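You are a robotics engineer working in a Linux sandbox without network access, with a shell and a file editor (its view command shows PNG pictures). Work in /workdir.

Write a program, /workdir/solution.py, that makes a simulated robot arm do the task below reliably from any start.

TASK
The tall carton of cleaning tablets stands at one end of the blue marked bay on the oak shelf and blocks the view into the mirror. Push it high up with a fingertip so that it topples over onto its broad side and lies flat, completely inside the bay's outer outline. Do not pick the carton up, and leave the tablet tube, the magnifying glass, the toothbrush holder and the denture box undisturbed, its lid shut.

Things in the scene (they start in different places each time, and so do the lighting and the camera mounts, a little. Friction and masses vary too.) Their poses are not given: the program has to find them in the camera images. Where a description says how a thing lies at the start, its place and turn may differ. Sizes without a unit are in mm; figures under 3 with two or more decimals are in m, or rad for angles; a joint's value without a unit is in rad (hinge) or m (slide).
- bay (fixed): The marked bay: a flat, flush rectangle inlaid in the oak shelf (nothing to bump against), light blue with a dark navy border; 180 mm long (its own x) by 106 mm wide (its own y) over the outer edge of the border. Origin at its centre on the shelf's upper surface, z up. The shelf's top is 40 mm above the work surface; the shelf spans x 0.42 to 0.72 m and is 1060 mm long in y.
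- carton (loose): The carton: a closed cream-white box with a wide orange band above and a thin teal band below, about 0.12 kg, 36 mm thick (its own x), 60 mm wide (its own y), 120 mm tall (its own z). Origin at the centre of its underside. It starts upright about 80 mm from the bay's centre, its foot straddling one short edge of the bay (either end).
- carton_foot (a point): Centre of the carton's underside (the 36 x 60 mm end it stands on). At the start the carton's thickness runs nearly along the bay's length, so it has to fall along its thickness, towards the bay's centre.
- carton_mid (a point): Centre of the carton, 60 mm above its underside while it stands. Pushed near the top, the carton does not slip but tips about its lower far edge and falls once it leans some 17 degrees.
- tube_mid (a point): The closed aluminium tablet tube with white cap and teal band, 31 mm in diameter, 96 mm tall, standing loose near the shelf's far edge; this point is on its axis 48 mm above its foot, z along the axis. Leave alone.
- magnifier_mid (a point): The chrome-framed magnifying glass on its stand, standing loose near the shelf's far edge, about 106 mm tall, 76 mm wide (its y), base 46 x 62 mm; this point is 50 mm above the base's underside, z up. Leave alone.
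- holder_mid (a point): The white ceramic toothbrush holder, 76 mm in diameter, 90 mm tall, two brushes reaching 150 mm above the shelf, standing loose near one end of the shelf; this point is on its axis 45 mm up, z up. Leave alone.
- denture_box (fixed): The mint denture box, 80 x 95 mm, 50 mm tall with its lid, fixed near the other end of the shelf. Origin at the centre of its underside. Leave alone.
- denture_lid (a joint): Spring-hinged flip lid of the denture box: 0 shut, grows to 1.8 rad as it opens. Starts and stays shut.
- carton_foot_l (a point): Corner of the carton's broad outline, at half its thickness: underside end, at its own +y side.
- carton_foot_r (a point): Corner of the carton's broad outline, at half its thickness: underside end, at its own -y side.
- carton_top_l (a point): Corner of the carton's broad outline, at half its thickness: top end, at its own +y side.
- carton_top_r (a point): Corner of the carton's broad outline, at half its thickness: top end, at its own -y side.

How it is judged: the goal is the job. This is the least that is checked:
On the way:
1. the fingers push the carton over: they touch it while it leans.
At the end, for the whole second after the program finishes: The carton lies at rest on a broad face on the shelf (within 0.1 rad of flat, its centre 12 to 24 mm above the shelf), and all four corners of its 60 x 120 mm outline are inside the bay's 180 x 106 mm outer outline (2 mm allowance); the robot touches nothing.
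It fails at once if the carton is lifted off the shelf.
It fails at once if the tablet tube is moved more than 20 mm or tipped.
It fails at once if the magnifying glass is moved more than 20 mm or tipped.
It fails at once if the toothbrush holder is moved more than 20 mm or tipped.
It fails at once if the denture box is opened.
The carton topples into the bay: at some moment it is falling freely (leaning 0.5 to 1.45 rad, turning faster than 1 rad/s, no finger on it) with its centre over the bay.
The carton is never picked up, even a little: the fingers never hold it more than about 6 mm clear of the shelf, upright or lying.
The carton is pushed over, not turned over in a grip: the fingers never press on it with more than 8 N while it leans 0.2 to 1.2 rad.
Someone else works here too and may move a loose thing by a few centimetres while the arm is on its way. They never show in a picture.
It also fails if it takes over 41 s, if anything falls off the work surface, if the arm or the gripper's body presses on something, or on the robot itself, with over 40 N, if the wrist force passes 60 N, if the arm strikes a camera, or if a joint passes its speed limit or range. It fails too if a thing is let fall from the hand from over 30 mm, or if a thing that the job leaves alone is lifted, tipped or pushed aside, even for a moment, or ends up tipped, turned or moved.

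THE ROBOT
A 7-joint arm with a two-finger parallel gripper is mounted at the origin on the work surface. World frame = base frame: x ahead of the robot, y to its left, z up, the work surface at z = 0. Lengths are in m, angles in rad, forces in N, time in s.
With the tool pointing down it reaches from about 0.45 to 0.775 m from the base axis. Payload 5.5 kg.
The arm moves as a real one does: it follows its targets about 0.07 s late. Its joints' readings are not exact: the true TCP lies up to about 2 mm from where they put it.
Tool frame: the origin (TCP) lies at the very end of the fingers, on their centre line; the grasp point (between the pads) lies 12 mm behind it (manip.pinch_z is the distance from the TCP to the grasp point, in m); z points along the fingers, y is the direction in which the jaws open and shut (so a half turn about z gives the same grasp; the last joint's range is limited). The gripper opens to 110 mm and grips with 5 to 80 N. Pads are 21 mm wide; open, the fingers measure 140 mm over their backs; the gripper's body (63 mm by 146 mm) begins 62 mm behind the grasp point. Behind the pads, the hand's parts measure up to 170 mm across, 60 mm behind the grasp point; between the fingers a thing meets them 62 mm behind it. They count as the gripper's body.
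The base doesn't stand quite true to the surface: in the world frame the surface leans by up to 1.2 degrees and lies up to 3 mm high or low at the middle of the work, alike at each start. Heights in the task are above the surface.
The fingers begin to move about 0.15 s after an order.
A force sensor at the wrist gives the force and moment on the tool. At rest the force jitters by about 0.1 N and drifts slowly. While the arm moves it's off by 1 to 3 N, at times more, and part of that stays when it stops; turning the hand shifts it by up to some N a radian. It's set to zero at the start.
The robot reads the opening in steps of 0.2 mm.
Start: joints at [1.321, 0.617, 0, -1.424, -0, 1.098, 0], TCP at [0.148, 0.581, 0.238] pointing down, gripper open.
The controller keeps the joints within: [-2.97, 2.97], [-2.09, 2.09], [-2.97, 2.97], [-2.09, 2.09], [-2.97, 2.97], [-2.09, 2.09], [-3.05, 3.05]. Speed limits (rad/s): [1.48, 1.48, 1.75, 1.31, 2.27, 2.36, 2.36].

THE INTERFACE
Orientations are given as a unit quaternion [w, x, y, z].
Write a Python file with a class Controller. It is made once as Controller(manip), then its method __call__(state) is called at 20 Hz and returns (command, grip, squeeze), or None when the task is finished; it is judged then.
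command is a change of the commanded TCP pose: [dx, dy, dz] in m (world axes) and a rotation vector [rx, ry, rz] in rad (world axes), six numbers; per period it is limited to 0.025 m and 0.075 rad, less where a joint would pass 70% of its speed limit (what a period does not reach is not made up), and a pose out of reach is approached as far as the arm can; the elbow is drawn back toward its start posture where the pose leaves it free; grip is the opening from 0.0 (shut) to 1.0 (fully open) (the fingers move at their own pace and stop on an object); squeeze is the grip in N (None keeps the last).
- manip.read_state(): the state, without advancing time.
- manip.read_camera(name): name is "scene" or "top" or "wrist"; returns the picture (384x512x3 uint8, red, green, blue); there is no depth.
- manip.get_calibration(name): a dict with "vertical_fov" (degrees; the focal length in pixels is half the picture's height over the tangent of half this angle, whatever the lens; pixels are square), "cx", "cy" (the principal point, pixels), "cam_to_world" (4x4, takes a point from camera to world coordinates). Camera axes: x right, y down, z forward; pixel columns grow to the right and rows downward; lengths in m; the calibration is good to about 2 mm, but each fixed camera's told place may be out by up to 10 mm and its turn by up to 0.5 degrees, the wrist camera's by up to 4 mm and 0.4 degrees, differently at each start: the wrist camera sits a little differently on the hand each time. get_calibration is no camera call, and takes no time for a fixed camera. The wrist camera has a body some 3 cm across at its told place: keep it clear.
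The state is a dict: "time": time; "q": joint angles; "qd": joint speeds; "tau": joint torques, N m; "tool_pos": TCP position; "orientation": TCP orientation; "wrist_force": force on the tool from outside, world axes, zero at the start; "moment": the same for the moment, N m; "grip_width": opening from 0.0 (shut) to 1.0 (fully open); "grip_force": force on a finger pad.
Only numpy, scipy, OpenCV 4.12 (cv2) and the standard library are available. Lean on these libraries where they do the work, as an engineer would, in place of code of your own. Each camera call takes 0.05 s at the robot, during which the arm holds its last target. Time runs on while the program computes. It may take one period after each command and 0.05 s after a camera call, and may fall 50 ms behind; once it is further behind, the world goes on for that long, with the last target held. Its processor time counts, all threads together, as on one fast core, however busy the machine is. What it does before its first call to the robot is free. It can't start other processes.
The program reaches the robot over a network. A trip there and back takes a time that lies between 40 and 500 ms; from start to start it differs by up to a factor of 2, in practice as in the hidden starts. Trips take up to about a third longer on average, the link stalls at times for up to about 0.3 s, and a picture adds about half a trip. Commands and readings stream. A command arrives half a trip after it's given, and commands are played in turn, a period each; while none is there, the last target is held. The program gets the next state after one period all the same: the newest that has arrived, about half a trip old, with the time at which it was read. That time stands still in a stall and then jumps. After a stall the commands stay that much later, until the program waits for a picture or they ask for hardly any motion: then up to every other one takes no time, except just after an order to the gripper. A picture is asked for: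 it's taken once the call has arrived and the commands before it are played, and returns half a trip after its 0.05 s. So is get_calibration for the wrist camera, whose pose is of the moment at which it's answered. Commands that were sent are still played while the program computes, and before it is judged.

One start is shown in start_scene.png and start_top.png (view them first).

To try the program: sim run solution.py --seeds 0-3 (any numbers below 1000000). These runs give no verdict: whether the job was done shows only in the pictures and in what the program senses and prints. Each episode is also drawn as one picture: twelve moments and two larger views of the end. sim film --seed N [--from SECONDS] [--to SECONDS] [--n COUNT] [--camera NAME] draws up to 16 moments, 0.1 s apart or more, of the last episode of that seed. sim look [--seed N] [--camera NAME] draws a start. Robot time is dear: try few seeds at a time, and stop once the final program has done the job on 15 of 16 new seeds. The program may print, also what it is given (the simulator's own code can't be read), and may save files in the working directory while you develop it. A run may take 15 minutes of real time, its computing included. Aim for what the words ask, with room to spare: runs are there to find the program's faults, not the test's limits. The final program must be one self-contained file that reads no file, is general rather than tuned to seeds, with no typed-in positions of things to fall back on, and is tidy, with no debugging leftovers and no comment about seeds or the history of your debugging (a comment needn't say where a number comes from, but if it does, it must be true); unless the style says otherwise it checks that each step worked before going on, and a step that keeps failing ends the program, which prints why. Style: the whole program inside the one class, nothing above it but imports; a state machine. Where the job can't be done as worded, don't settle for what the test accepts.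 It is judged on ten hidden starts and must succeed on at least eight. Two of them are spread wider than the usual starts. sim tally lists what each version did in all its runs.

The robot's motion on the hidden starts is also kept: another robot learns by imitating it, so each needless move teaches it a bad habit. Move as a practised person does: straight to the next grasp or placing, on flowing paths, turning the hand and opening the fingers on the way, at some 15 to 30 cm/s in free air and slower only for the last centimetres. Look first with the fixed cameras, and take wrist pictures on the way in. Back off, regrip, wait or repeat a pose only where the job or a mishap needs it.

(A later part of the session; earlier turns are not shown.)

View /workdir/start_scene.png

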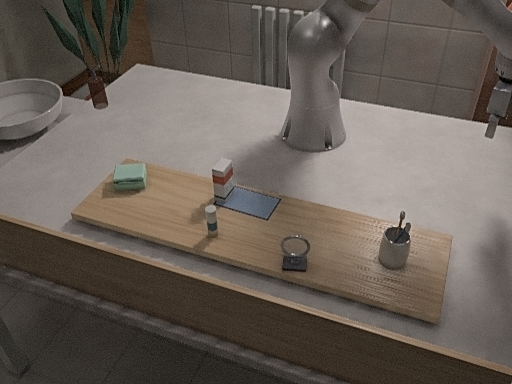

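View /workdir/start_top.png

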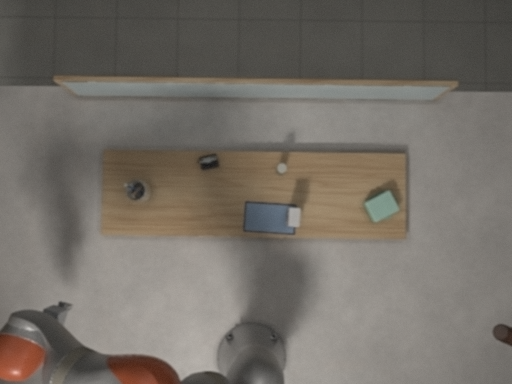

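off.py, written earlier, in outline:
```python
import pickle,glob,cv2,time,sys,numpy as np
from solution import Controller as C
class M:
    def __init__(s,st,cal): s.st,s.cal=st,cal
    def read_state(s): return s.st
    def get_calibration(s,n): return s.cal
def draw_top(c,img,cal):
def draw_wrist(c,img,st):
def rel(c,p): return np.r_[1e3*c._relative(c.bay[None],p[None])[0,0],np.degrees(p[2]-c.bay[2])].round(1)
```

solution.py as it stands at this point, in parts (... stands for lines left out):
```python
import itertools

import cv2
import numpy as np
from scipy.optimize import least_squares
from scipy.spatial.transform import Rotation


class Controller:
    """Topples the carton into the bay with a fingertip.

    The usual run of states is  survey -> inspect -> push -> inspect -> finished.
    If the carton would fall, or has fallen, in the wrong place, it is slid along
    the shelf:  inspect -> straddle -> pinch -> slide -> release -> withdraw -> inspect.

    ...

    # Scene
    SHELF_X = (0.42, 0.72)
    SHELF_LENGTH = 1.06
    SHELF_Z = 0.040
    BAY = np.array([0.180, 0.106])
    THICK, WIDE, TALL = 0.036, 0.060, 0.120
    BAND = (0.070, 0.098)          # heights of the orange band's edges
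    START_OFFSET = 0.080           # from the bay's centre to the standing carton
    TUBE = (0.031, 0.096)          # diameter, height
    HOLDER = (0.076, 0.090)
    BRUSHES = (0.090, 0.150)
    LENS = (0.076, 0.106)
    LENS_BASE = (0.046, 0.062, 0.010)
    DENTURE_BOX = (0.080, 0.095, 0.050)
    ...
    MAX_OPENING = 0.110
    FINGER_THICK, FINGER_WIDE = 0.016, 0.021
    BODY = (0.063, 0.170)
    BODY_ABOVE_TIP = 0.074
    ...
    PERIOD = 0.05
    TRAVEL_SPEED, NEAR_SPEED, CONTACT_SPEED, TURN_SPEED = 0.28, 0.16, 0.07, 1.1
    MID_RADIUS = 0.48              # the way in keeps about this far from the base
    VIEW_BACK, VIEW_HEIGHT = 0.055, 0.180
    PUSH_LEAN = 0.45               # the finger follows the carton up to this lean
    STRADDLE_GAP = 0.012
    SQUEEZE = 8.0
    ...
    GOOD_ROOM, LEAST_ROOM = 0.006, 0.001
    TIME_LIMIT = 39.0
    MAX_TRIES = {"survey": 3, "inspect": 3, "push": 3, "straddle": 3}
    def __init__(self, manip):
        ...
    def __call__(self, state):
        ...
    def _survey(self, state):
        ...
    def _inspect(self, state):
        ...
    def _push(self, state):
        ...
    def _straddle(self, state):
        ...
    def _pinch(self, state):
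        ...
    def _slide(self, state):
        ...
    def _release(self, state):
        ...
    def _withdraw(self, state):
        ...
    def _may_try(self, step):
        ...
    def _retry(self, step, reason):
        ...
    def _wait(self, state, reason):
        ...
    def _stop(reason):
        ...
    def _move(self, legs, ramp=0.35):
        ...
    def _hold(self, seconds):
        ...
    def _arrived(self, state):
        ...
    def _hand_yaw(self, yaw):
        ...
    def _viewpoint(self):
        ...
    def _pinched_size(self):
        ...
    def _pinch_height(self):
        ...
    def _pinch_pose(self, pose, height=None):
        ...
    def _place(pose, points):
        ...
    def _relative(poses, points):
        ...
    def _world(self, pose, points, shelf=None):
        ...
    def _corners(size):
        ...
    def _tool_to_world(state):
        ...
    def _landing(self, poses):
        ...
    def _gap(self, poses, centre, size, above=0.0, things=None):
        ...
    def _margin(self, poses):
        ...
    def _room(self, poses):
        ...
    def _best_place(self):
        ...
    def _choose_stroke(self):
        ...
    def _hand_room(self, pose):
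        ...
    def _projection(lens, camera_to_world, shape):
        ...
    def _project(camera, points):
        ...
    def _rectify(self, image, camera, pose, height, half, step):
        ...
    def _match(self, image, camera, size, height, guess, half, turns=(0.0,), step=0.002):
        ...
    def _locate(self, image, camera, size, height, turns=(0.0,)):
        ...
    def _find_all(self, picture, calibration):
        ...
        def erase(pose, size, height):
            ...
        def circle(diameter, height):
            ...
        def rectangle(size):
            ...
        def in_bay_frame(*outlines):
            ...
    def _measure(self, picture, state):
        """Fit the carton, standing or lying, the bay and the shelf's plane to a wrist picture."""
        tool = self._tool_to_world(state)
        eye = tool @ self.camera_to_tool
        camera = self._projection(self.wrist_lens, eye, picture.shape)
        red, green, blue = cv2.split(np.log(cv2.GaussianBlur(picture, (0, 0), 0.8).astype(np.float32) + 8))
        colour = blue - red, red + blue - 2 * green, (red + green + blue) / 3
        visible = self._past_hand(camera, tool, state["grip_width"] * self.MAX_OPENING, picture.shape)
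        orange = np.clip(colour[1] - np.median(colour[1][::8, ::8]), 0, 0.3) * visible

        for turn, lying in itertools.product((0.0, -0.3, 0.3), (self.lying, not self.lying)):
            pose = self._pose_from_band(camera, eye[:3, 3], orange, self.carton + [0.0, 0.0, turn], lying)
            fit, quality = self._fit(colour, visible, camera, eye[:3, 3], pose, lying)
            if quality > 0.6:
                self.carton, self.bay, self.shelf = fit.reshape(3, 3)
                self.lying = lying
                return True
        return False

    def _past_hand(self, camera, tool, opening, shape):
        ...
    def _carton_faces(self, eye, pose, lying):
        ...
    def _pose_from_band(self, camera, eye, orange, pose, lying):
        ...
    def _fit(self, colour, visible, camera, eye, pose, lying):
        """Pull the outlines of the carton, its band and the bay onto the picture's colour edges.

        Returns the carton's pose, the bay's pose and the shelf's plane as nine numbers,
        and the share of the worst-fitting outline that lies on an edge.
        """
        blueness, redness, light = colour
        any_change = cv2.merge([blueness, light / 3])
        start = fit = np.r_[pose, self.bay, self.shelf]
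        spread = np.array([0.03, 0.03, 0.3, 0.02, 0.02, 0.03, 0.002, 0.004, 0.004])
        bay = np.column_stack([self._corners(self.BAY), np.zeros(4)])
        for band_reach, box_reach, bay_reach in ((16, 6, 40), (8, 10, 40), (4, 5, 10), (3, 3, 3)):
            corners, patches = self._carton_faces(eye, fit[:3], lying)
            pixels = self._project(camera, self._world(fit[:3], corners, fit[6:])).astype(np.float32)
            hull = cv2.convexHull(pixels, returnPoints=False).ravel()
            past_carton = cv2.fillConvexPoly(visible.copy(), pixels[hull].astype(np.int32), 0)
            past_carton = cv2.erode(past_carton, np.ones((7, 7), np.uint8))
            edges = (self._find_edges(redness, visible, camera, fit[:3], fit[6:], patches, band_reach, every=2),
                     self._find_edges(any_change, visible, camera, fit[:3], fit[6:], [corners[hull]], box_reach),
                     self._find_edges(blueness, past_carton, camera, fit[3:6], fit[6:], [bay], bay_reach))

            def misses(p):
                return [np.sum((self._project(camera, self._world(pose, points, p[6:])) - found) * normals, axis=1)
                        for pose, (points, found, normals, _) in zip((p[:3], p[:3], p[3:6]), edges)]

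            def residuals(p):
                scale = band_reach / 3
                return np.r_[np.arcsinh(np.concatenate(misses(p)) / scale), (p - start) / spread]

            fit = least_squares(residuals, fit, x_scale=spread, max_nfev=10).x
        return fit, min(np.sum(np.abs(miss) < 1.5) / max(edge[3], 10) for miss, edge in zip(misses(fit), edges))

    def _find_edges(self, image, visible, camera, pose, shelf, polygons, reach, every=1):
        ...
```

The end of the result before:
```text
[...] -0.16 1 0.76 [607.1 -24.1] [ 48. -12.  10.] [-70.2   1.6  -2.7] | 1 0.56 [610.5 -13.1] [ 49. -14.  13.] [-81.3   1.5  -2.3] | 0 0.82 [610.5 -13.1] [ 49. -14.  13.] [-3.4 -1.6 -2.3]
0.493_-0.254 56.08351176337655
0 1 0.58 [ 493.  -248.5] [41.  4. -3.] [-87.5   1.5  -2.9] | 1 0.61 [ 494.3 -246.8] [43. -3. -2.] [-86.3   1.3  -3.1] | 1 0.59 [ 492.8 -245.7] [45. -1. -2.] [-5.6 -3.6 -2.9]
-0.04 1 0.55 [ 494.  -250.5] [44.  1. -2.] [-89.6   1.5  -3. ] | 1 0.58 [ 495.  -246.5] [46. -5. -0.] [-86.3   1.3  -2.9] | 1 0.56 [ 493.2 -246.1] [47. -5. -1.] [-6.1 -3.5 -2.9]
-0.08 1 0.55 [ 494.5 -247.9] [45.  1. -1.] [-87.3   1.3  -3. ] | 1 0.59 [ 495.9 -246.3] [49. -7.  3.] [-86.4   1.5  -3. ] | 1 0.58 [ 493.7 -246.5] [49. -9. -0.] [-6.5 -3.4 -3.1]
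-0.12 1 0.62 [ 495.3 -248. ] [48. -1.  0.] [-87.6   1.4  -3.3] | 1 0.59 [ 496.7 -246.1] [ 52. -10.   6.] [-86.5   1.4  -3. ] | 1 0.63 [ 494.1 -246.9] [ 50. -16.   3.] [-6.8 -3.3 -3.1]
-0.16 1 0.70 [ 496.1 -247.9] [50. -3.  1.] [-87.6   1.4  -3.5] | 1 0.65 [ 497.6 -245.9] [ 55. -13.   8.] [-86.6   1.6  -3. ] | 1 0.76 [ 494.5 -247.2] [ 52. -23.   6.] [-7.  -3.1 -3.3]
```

```bash
cd /workdir; cat > t7.py <<'E'
from off import *
rows=[]
for f in ['0.594_-0.081','0.552_-0.042','0.622_-0.013','0.493_-0.254']:
    d=pickle.load(open(f'data/e_{f}.pkl','rb')); P=d['pics']
    c=C(M(P[0]['state'],P[0]['cal'])); c._find_all(P[2]['img'],P[2]['cal']); row=[]
    for p in P[3:]:
        if p['name']!='wrist' or p['tag']=='post': continue
        if p['tag']=='end': c.carton=c._landing(c.carton); c.lying=True
        rec=[]
        def fe(*a,**k):
            r=C._find_edges(c,*a,**k); rec.append((a,r)); return r
        c._find_edges=fe
        c._measure(p['img'],p['after'])
        im=cv2.resize(p['img'][...,::-1],None,fx=3,fy=3,interpolation=cv2.INTER_CUBIC)
        for a,r in rec[9:12]:
            px=c._project(a[2],c._world(a[3],r[0],a[4])); m=((r[1]-px)*r[2]).sum(1)
            print(p['tag'],len(m),r[3],np.percentile(m,[10,50,90]),end=' | ')
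            for u,v in zip(px,r[1]):
                cv2.circle(im,tuple((u*3+1).round().astype(int)),1,(0,255,0),-1);cv2.circle(im,tuple((v*3+1).round().astype(int)),1,(255,0,0),-1)
        print()
        if p['tag']!='pre': row.append(im[280:900,:1000] if c.bay[2]>0 else im[280:900,-1000:])
    rows.append(np.hstack(row))
cv2.imwrite('m.png',np.vstack(rows[1:]))
E
OMP_NUM_THREADS=1 python3 t7.py
```

View /workdir/m.png

```text
hover 49 48 [-0.5  0.   0.5] | hover 69 69 [-0.6  0.   0.5] | hover 59 59 [0.  0.  0.5] | 
pre 71 70 [-0.5 -0.5  0. ] | pre 66 65 [-0.5  0.   0.5] | pre 30 30 [0. 0. 0.] | 
end 47 47 [-1.5 -1.  -0.5] | end 92 92 [-1.   0.   0.5] | end 103 103 [0. 0. 1.] | 
hover 54 55 [0.  0.5 1.5] | hover 79 79 [-1.   0.   0.5] | hover 57 57 [0.  0.5 1. ] | 
pre 80 81 [0.   0.25 1.  ] | pre 97 98 [-0.5  0.   1. ] | pre 28 28 [0.   0.   0.15] | 
end 46 47 [-0.75  0.5   1.  ] | end 111 112 [-1.  -0.5  0. ] | end 103 104 [0.  0.5 1. ] | 
hover 42 42 [-0.5  0.   0.5] | hover 64 64 [-1.   -0.5   0.85] | hover 64 63 [0.  0.5 1. ] | 
pre 65 63 [-1.   0.   0.5] | pre 64 64 [-0.5  0.   0.5] | pre 33 33 [-0.5  0.   0.5] | 
end 45 45 [-1.8 -1.  -0.5] | end 90 90 [-2.55  0.    1.  ] | end 116 116 [0.  0.5 0.5] | 
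hover 52 55 [-0.5  0.   1. ] | hover 65 77 [-1.   0.   0.5] | hover 78 78 [-0.5   0.25  1.  ] | 
pre 77 81 [0.  0.  1.5] | pre 89 90 [-0.5  0.   1. ] | pre 43 43 [0.  0.5 1. ] | 
end 45 45 [0.  0.5 1. ] | end 101 101 [-1.  -0.5  0. ] | end 94 94 [0.  0.5 0.5] |
```

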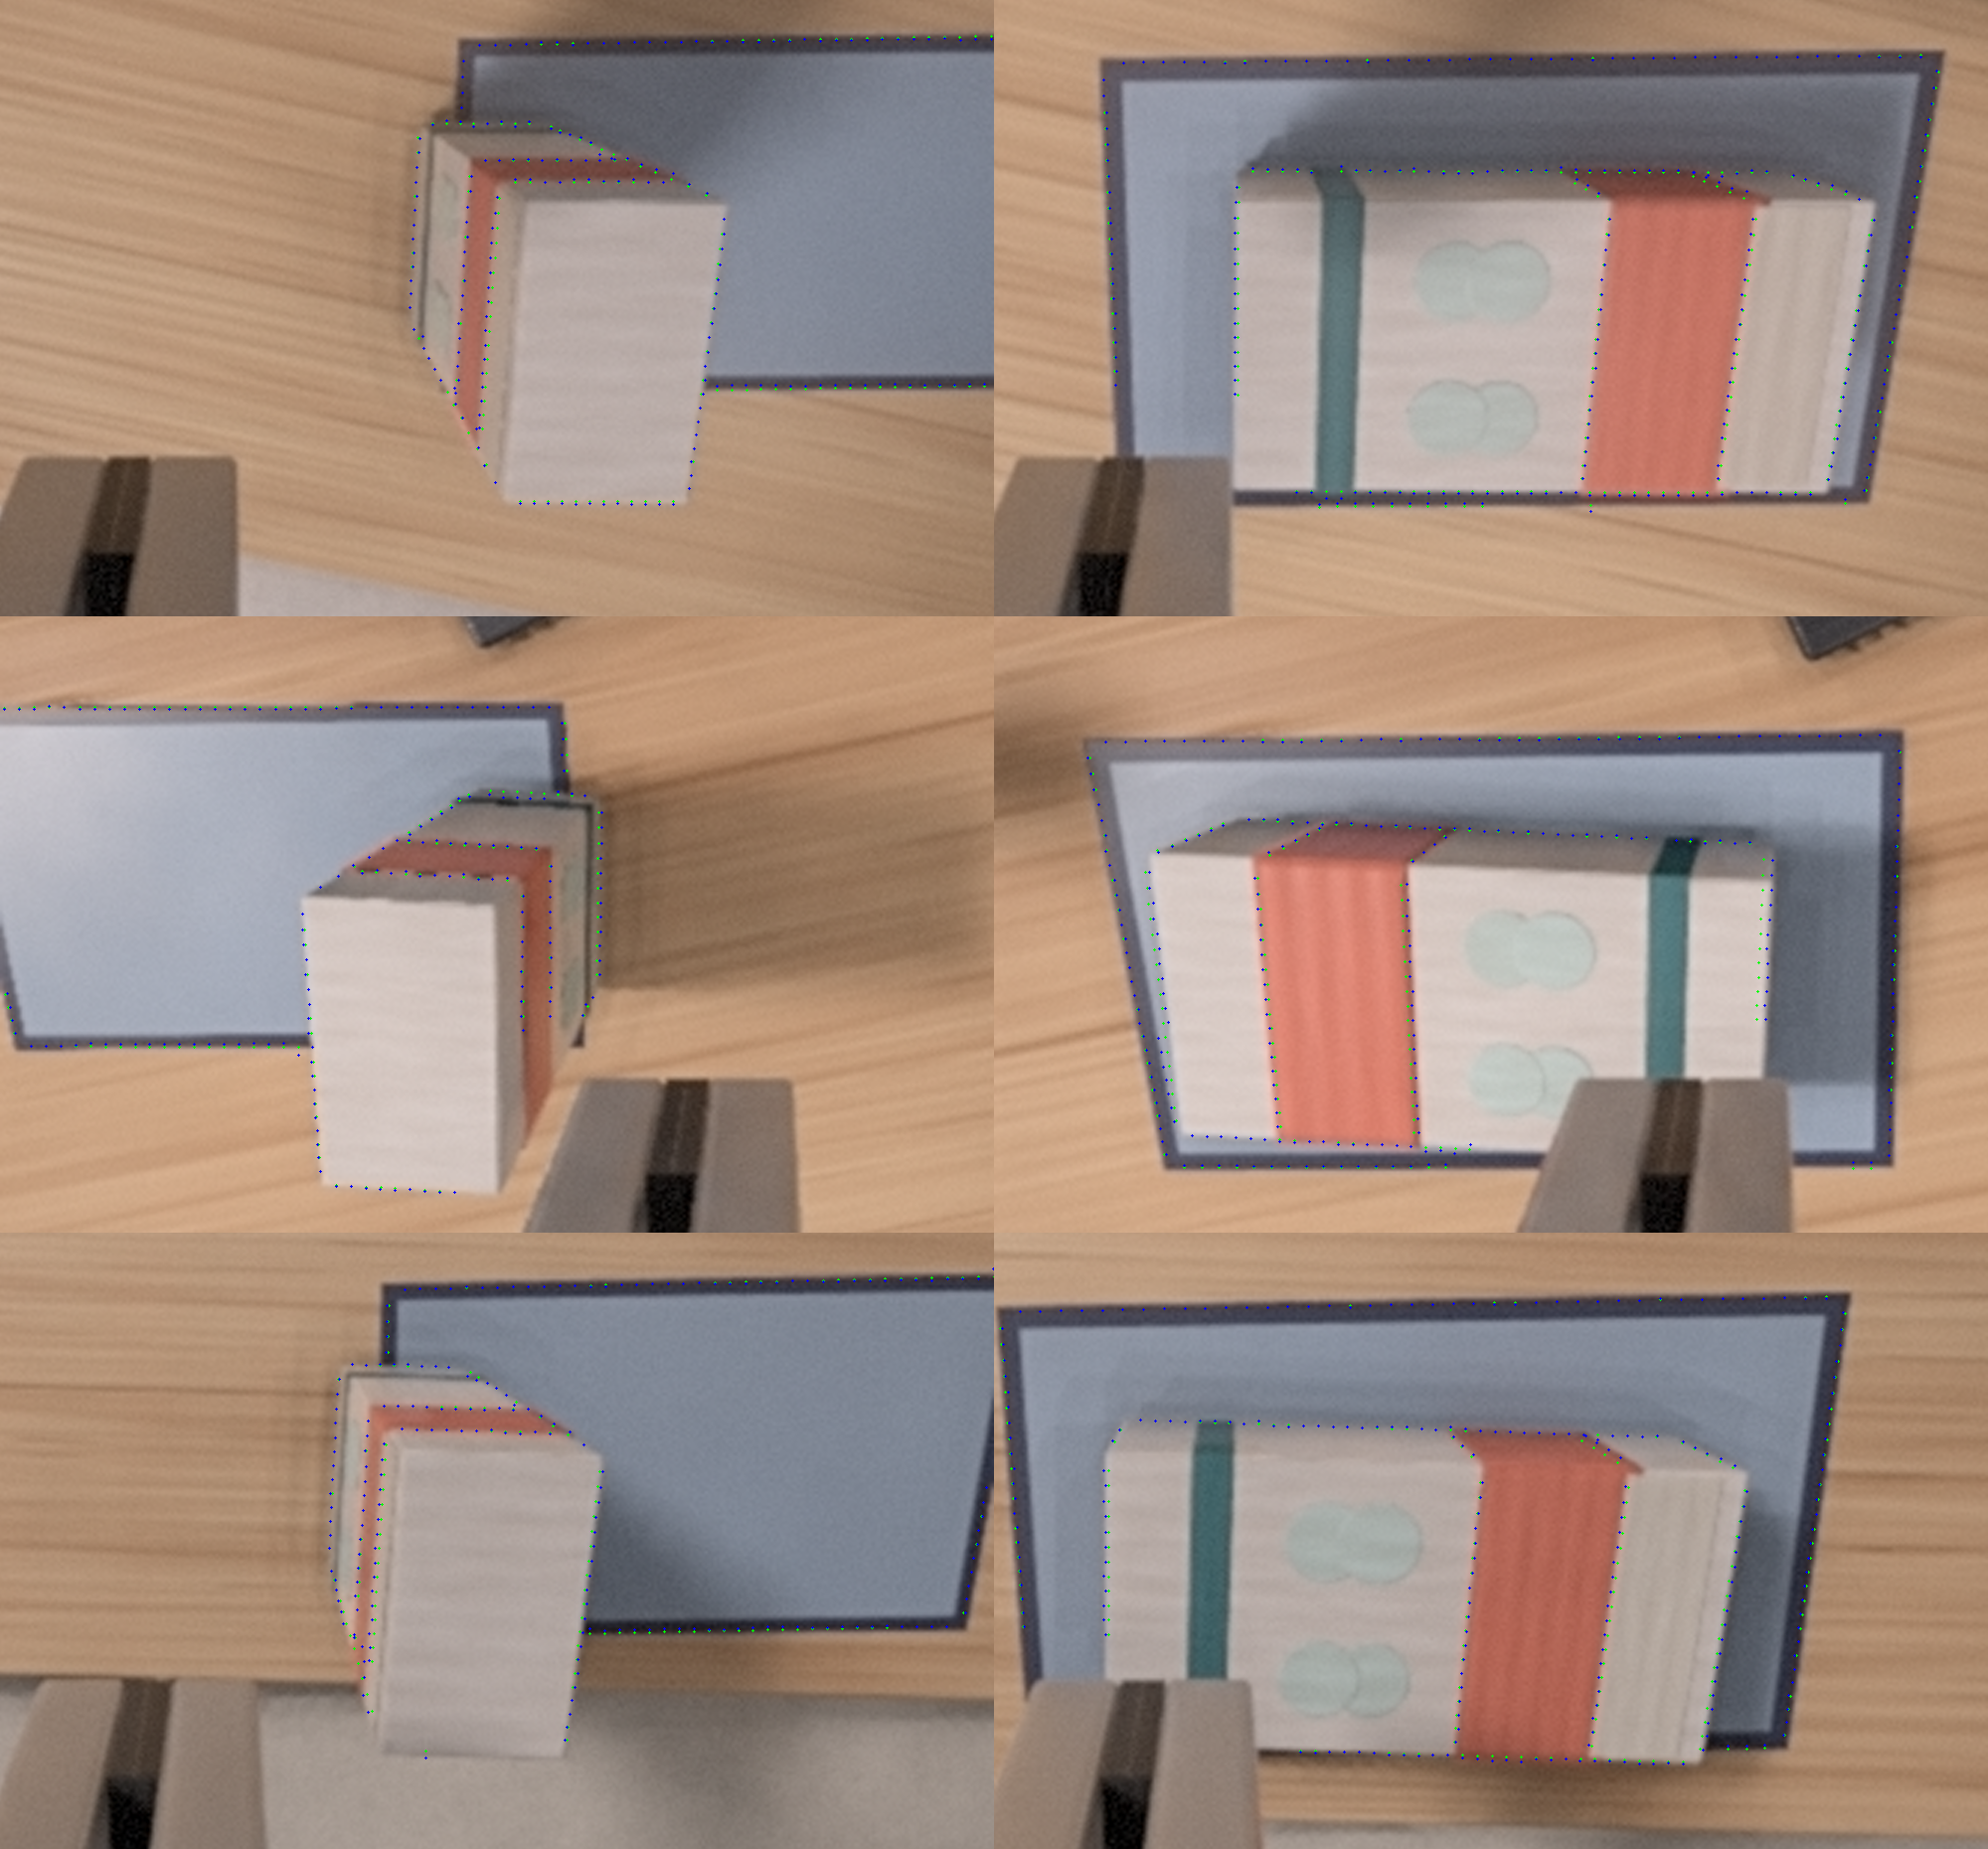

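```bash
cd /workdir; python3 - <<'E'
s=open('solution.py').read()
s=s.replace("cv2.split(np.log(cv2.GaussianBlur(picture, (0, 0), 0.8).astype(np.float32) + 8))","cv2.split(cv2.GaussianBlur(picture.astype(np.float32), (0, 0), 0.8) / float(picture.mean() + 1))")
s=s.replace("BAND = (0.070, 0.098)","BAND = (0.070, 0.099)").replace("np.abs(miss) < 1.5","np.abs(miss) < 2.0")
open('solution.py','w').write(s)
E
OMP_NUM_THREADS=1 python3 off.py
cat > mkdev.py <<'E'
import sys
s=open('solution.py').read().replace('class Controller:','class Base:')
s+='''

import pickle, time
class Tap:
    def __init__(s,m): s.m=m; s.pics=[]
    def read_state(s): return s.m.read_state()
    def get_calibration(s,n): return s.m.get_calibration(n)
    def read_camera(s,n):
        im=s.m.read_camera(n); s.pics.append(dict(name=n,img=im,state=s.m.read_state(),cal=s.m.get_calibration(n) if n!='wrist' else None)); return im
class Controller(Base):
    def __init__(s,m):
        s.tap=Tap(m); s.log=[]; s.fits=[]; s.first=m.read_state(); s.tap.read_camera('scene'); super().__init__(s.tap)
    def rel(s,p): return np.r_[1e3*s._relative(s.bay[None],p[None])[0,0],np.degrees(p[2]-s.bay[2])].round(1)
    def _find_all(s,*a):
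        ok=super()._find_all(*a); s.bay0=s.bay.copy(); print('top',s.bay.round(3),s.rel(s.carton)); return ok
    def _fit(s,*a):
        r=super()._fit(*a); s.q.append(round(float(r[1]),2)); return r
    def _measure(s,p,st):
        s.q=[]; pred=s.rel(s.carton); ok=super()._measure(p,st)
        print('t=%.2f'%st['time'],ok,s.q,'lying' if s.lying else 'up','pred',pred,'meas',s.rel(s.carton),'room %.1f'%(1e3*s._room(s.carton[None])[0]),(1e3*s.shelf).round(0))
        s.fits.append(dict(img=p,st=st,attrs={k:np.copy(getattr(s,k)) for k in ('carton','bay','shelf','pivot','things','lying')}))
        return ok
    def __call__(s,st):
        r=super().__call__(st); s.log.append((st,s.target.copy(),s.state,s.opening))
        if r is None:
            s.tap.read_camera('scene')
            pickle.dump(dict(pics=s.tap.pics,log=s.log,fits=s.fits,first=s.first,lens=s.wrist_lens),open('runs/%d.pkl'%(time.time()*1000),'wb'))
        return r
'''
if len(sys.argv)>1: s+=open(sys.argv[1]).read()
open('dev.py','w').write(s)
E
cat > show.py <<'E'
from off import *
n=int(sys.argv[1]); rows=[]
import os
fs=sorted(glob.glob('runs/*.pkl'),key=os.path.getmtime)[-n:]
for f in fs:
    d=pickle.load(open(f,'rb')); c=C(M(d['first'],d['lens'])); row=[]
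    sc=[p['img'][...,::-1] for p in d['pics'] if p['name']=='scene']
    row.append(np.vstack([sc[0][130:322],sc[-1][130:322]]))
    fits=d['fits'] if len(d['fits'])<=3 else [d['fits'][0],d['fits'][-2],d['fits'][-1]]
    for x in fits:
        c.__dict__.update(x['attrs']); row.append(draw_wrist(c,x['img'],x['st']))
    rows.append(row)
w=max(map(len,rows)); rows=[np.hstack(r+[r[0]*0]*(w-len(r))) for r in rows]
cv2.imwrite('m.png',np.vstack(rows))
E
mkdir -p runs; python3 mkdev.py; sim run dev.py --seeds 4-8; python3 show.py 5
```

View /workdir/m.png

```text
True top [ 0.5948 -0.0785  1.3258] [-78.   6.   0.] 0.06204430799999999
   q 0.9710144927536232
hover True False [ 0.5852 -0.0806  1.3376] [ 0.0435 -0.0016  0.0007] [-76.8   4.6   2.1] 0.08
   q 0.8
pre True False [ 0.5854 -0.0805  1.3401] [0.0429 0.0031 0.0009] [-76.    4.9   1.9] 0.078
pred [2.  7.5 1.9]
   q 0.9574468085106383
end True True [ 0.5864 -0.081   1.3403] [ 0.0439 -0.0015  0.0012] [2.4 7.5 1.9] 0.066
True top [ 0.5522 -0.0434 -1.3408] [-80.   -0.   -2.9] 0.05974357400000008
   q 0.9464285714285714
hover True False [ 0.5607 -0.0621 -1.3343] [ 0.0417 -0.0066 -0.0003] [-82.6  -0.1  -0.5] 0.07
   q 0.9175257731958762
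pre True False [ 0.5613 -0.0605 -1.3307] [ 0.0423 -0.0169  0.0017] [-81.9  -0.4  -0.5] 0.074
pred [-4.  -1.  -0.5]
   q 0.8297872340425532
end True True [ 0.5597 -0.0608 -1.3358] [ 0.043  -0.0132  0.0098] [-1.5 -2.  -0.2] 0.083
True top [ 0.6229 -0.0107  1.3708] [-77.8   1.8  -5.7] 0.059833472
   q 1.0
hover True False [ 0.6069 -0.0138  1.372 ] [ 0.0392 -0.0082  0.0031] [-78.3   3.1  -3.6] 0.075
   q 0.796875
pre True False [ 0.6072 -0.0124  1.3693] [ 0.0389 -0.0051  0.0021] [-78.2   2.9  -3.4] 0.07
pred [-0.3 -1.8 -3.4]
   q 0.9777777777777777
end True True [ 0.6076 -0.0131  1.3724] [ 0.0408 -0.0096  0.0012] [ 1.  -1.8 -3.4] 0.066
True top [ 0.494  -0.256  -1.5408] [-87.9  -2.4   2.9] 0.05887183700000009
   q 0.8289473684210527
hover True False [ 0.4942 -0.2463 -1.518 ] [ 0.0449 -0.0052  0.0002] [-85.4   0.1  -2.6] 0.071
   q 0.8765432098765432
pre True False [ 0.4951 -0.2454 -1.5149] [ 0.0451 -0.0115  0.0026] [-84.7  -0.1  -2.6] 0.061
pred [-6.8 -3.6 -2.6]
   q 0.9777777777777777
end True True [ 0.4938 -0.2452 -1.5186] [ 0.0458 -0.0119  0.0035] [-5.4 -4.3 -2.7] 0.061
seed 4: ran (7.65 s, 0.2 s of it while the program computed)
  peaks (forces smoothed over 0.04 s; joint_speed as a share of its limit): {'wrist_N': 2.09, 'joint_speed': 0.34}
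  printed:
    top [0.583 0.109 1.341] [-76.  -6.   0.]
    t=3.82 True [0.94] up pred [-76.  -6.   0.] meas [-78.1  -1.6  -2.4] room 15.7 [37. -2.  5.]
    t=6.13 True [0.96] lying pred [-0.2 -4.8 -2.4] meas [ 0.4 -5.2 -2.4] room 15.4 [37. -3.  5.]
    Done: the carton lies flat, 15 mm inside the bay's outline.
seed 5: ran (7.34 s, 0.1 s of it while the program computed)
  peaks (forces smoothed over 0.04 s; joint_speed as a share of its limit): {'wrist_N': 4.85, 'joint_speed': 0.38}
  printed:
    top [ 0.591 -0.128 -1.671] [-84.    0.4  -5.7]
    t=3.80 True [0.85] up pred [-84.    0.4  -5.7] meas [-86.1  -0.7  -3.7] room 13.5 [40. -6.  0.]
    t=5.83 True [0.96] lying pred [-8.3 -5.7 -3.7] meas [-6.4 -6.2 -3.7] room 12.9 [41. -7.  2.]
    Done: the carton lies flat, 13 mm inside the bay's outline.
seed 6: ran (7.91 s, 0.05 s of it while the program computed)
  peaks (forces smoothed over 0.04 s; joint_speed as a share of its limit): {'wrist_N': 7.33, 'joint_speed': 0.37}
  printed:
    top [ 0.494 -0.065  1.516] [-72.   -0.4  -2.9]
    t=4.42 True [0.79] up pred [-72.   -0.4  -2.9] meas [-73.9   1.8  -1.2] room 21.5 [44.  1.  6.]
    t=6.46 True [0.98] lying pred [ 4.1  0.3 -1.2] meas [ 5.2 -0.2 -1.4] room 21.3 [46.  3.  3.]
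    Done: the carton lies flat, 21 mm inside the bay's outline.
seed 7: ran (7.07 s, 0.2 s of it while the program computed)
  peaks (forces smoothed over 0.04 s; joint_speed as a share of its limit): {'wrist_N': 7.88, 'joint_speed': 0.37}
  printed:
    top [ 0.53  -0.048 -1.701] [-82.6   5.8   5.7]
    t=3.49 True [0.85] up pred [-82.6   5.8   5.7] meas [-84.1   5.4   2.7] room 11.1 [42. -6.  2.]
    t=5.58 True [0.96] lying pred [-6.2  9.1  2.7] meas [-3.6  8.4  2.5] room 12.1 [43. -7.  3.]
    Done: the carton lies flat, 12 mm inside the bay's outline.
seed 8: ran (7.7 s, 0.17 s of it while the program computed)
  peaks (forces smoothed over 0.04 s; joint_speed as a share of its limit): {'wrist_N': 7.31, 'joint_speed': 0.35}
  printed:
    top [0.499 0.102 1.701] [-73.8  -3.7   2.9]
    t=4.02 True [0.81] up pred [-73.8  -3.7   2.9] meas [-76.1  -1.7  -1. ] room 19.0 [ 40. -11.   0.]
    t=6.15 True [0.96] lying pred [ 1.8 -3.  -1. ] meas [ 4.  -2.8 -1. ] room 19.1 [ 41. -13.   0.]
    Done: the carton lies flat, 19 mm inside the bay's outline.
seed 4 drawn, picture: /workdir/pics/film_10_4.png
seed 5 drawn, picture: /workdir/pics/film_10_5.png
seed 6 drawn, picture: /workdir/pics/film_10_6.png
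seed 7 drawn, picture: /workdir/pics/film_10_7.png
seed 8 drawn, picture: /workdir/pics/film_10_8.png
5 run
```

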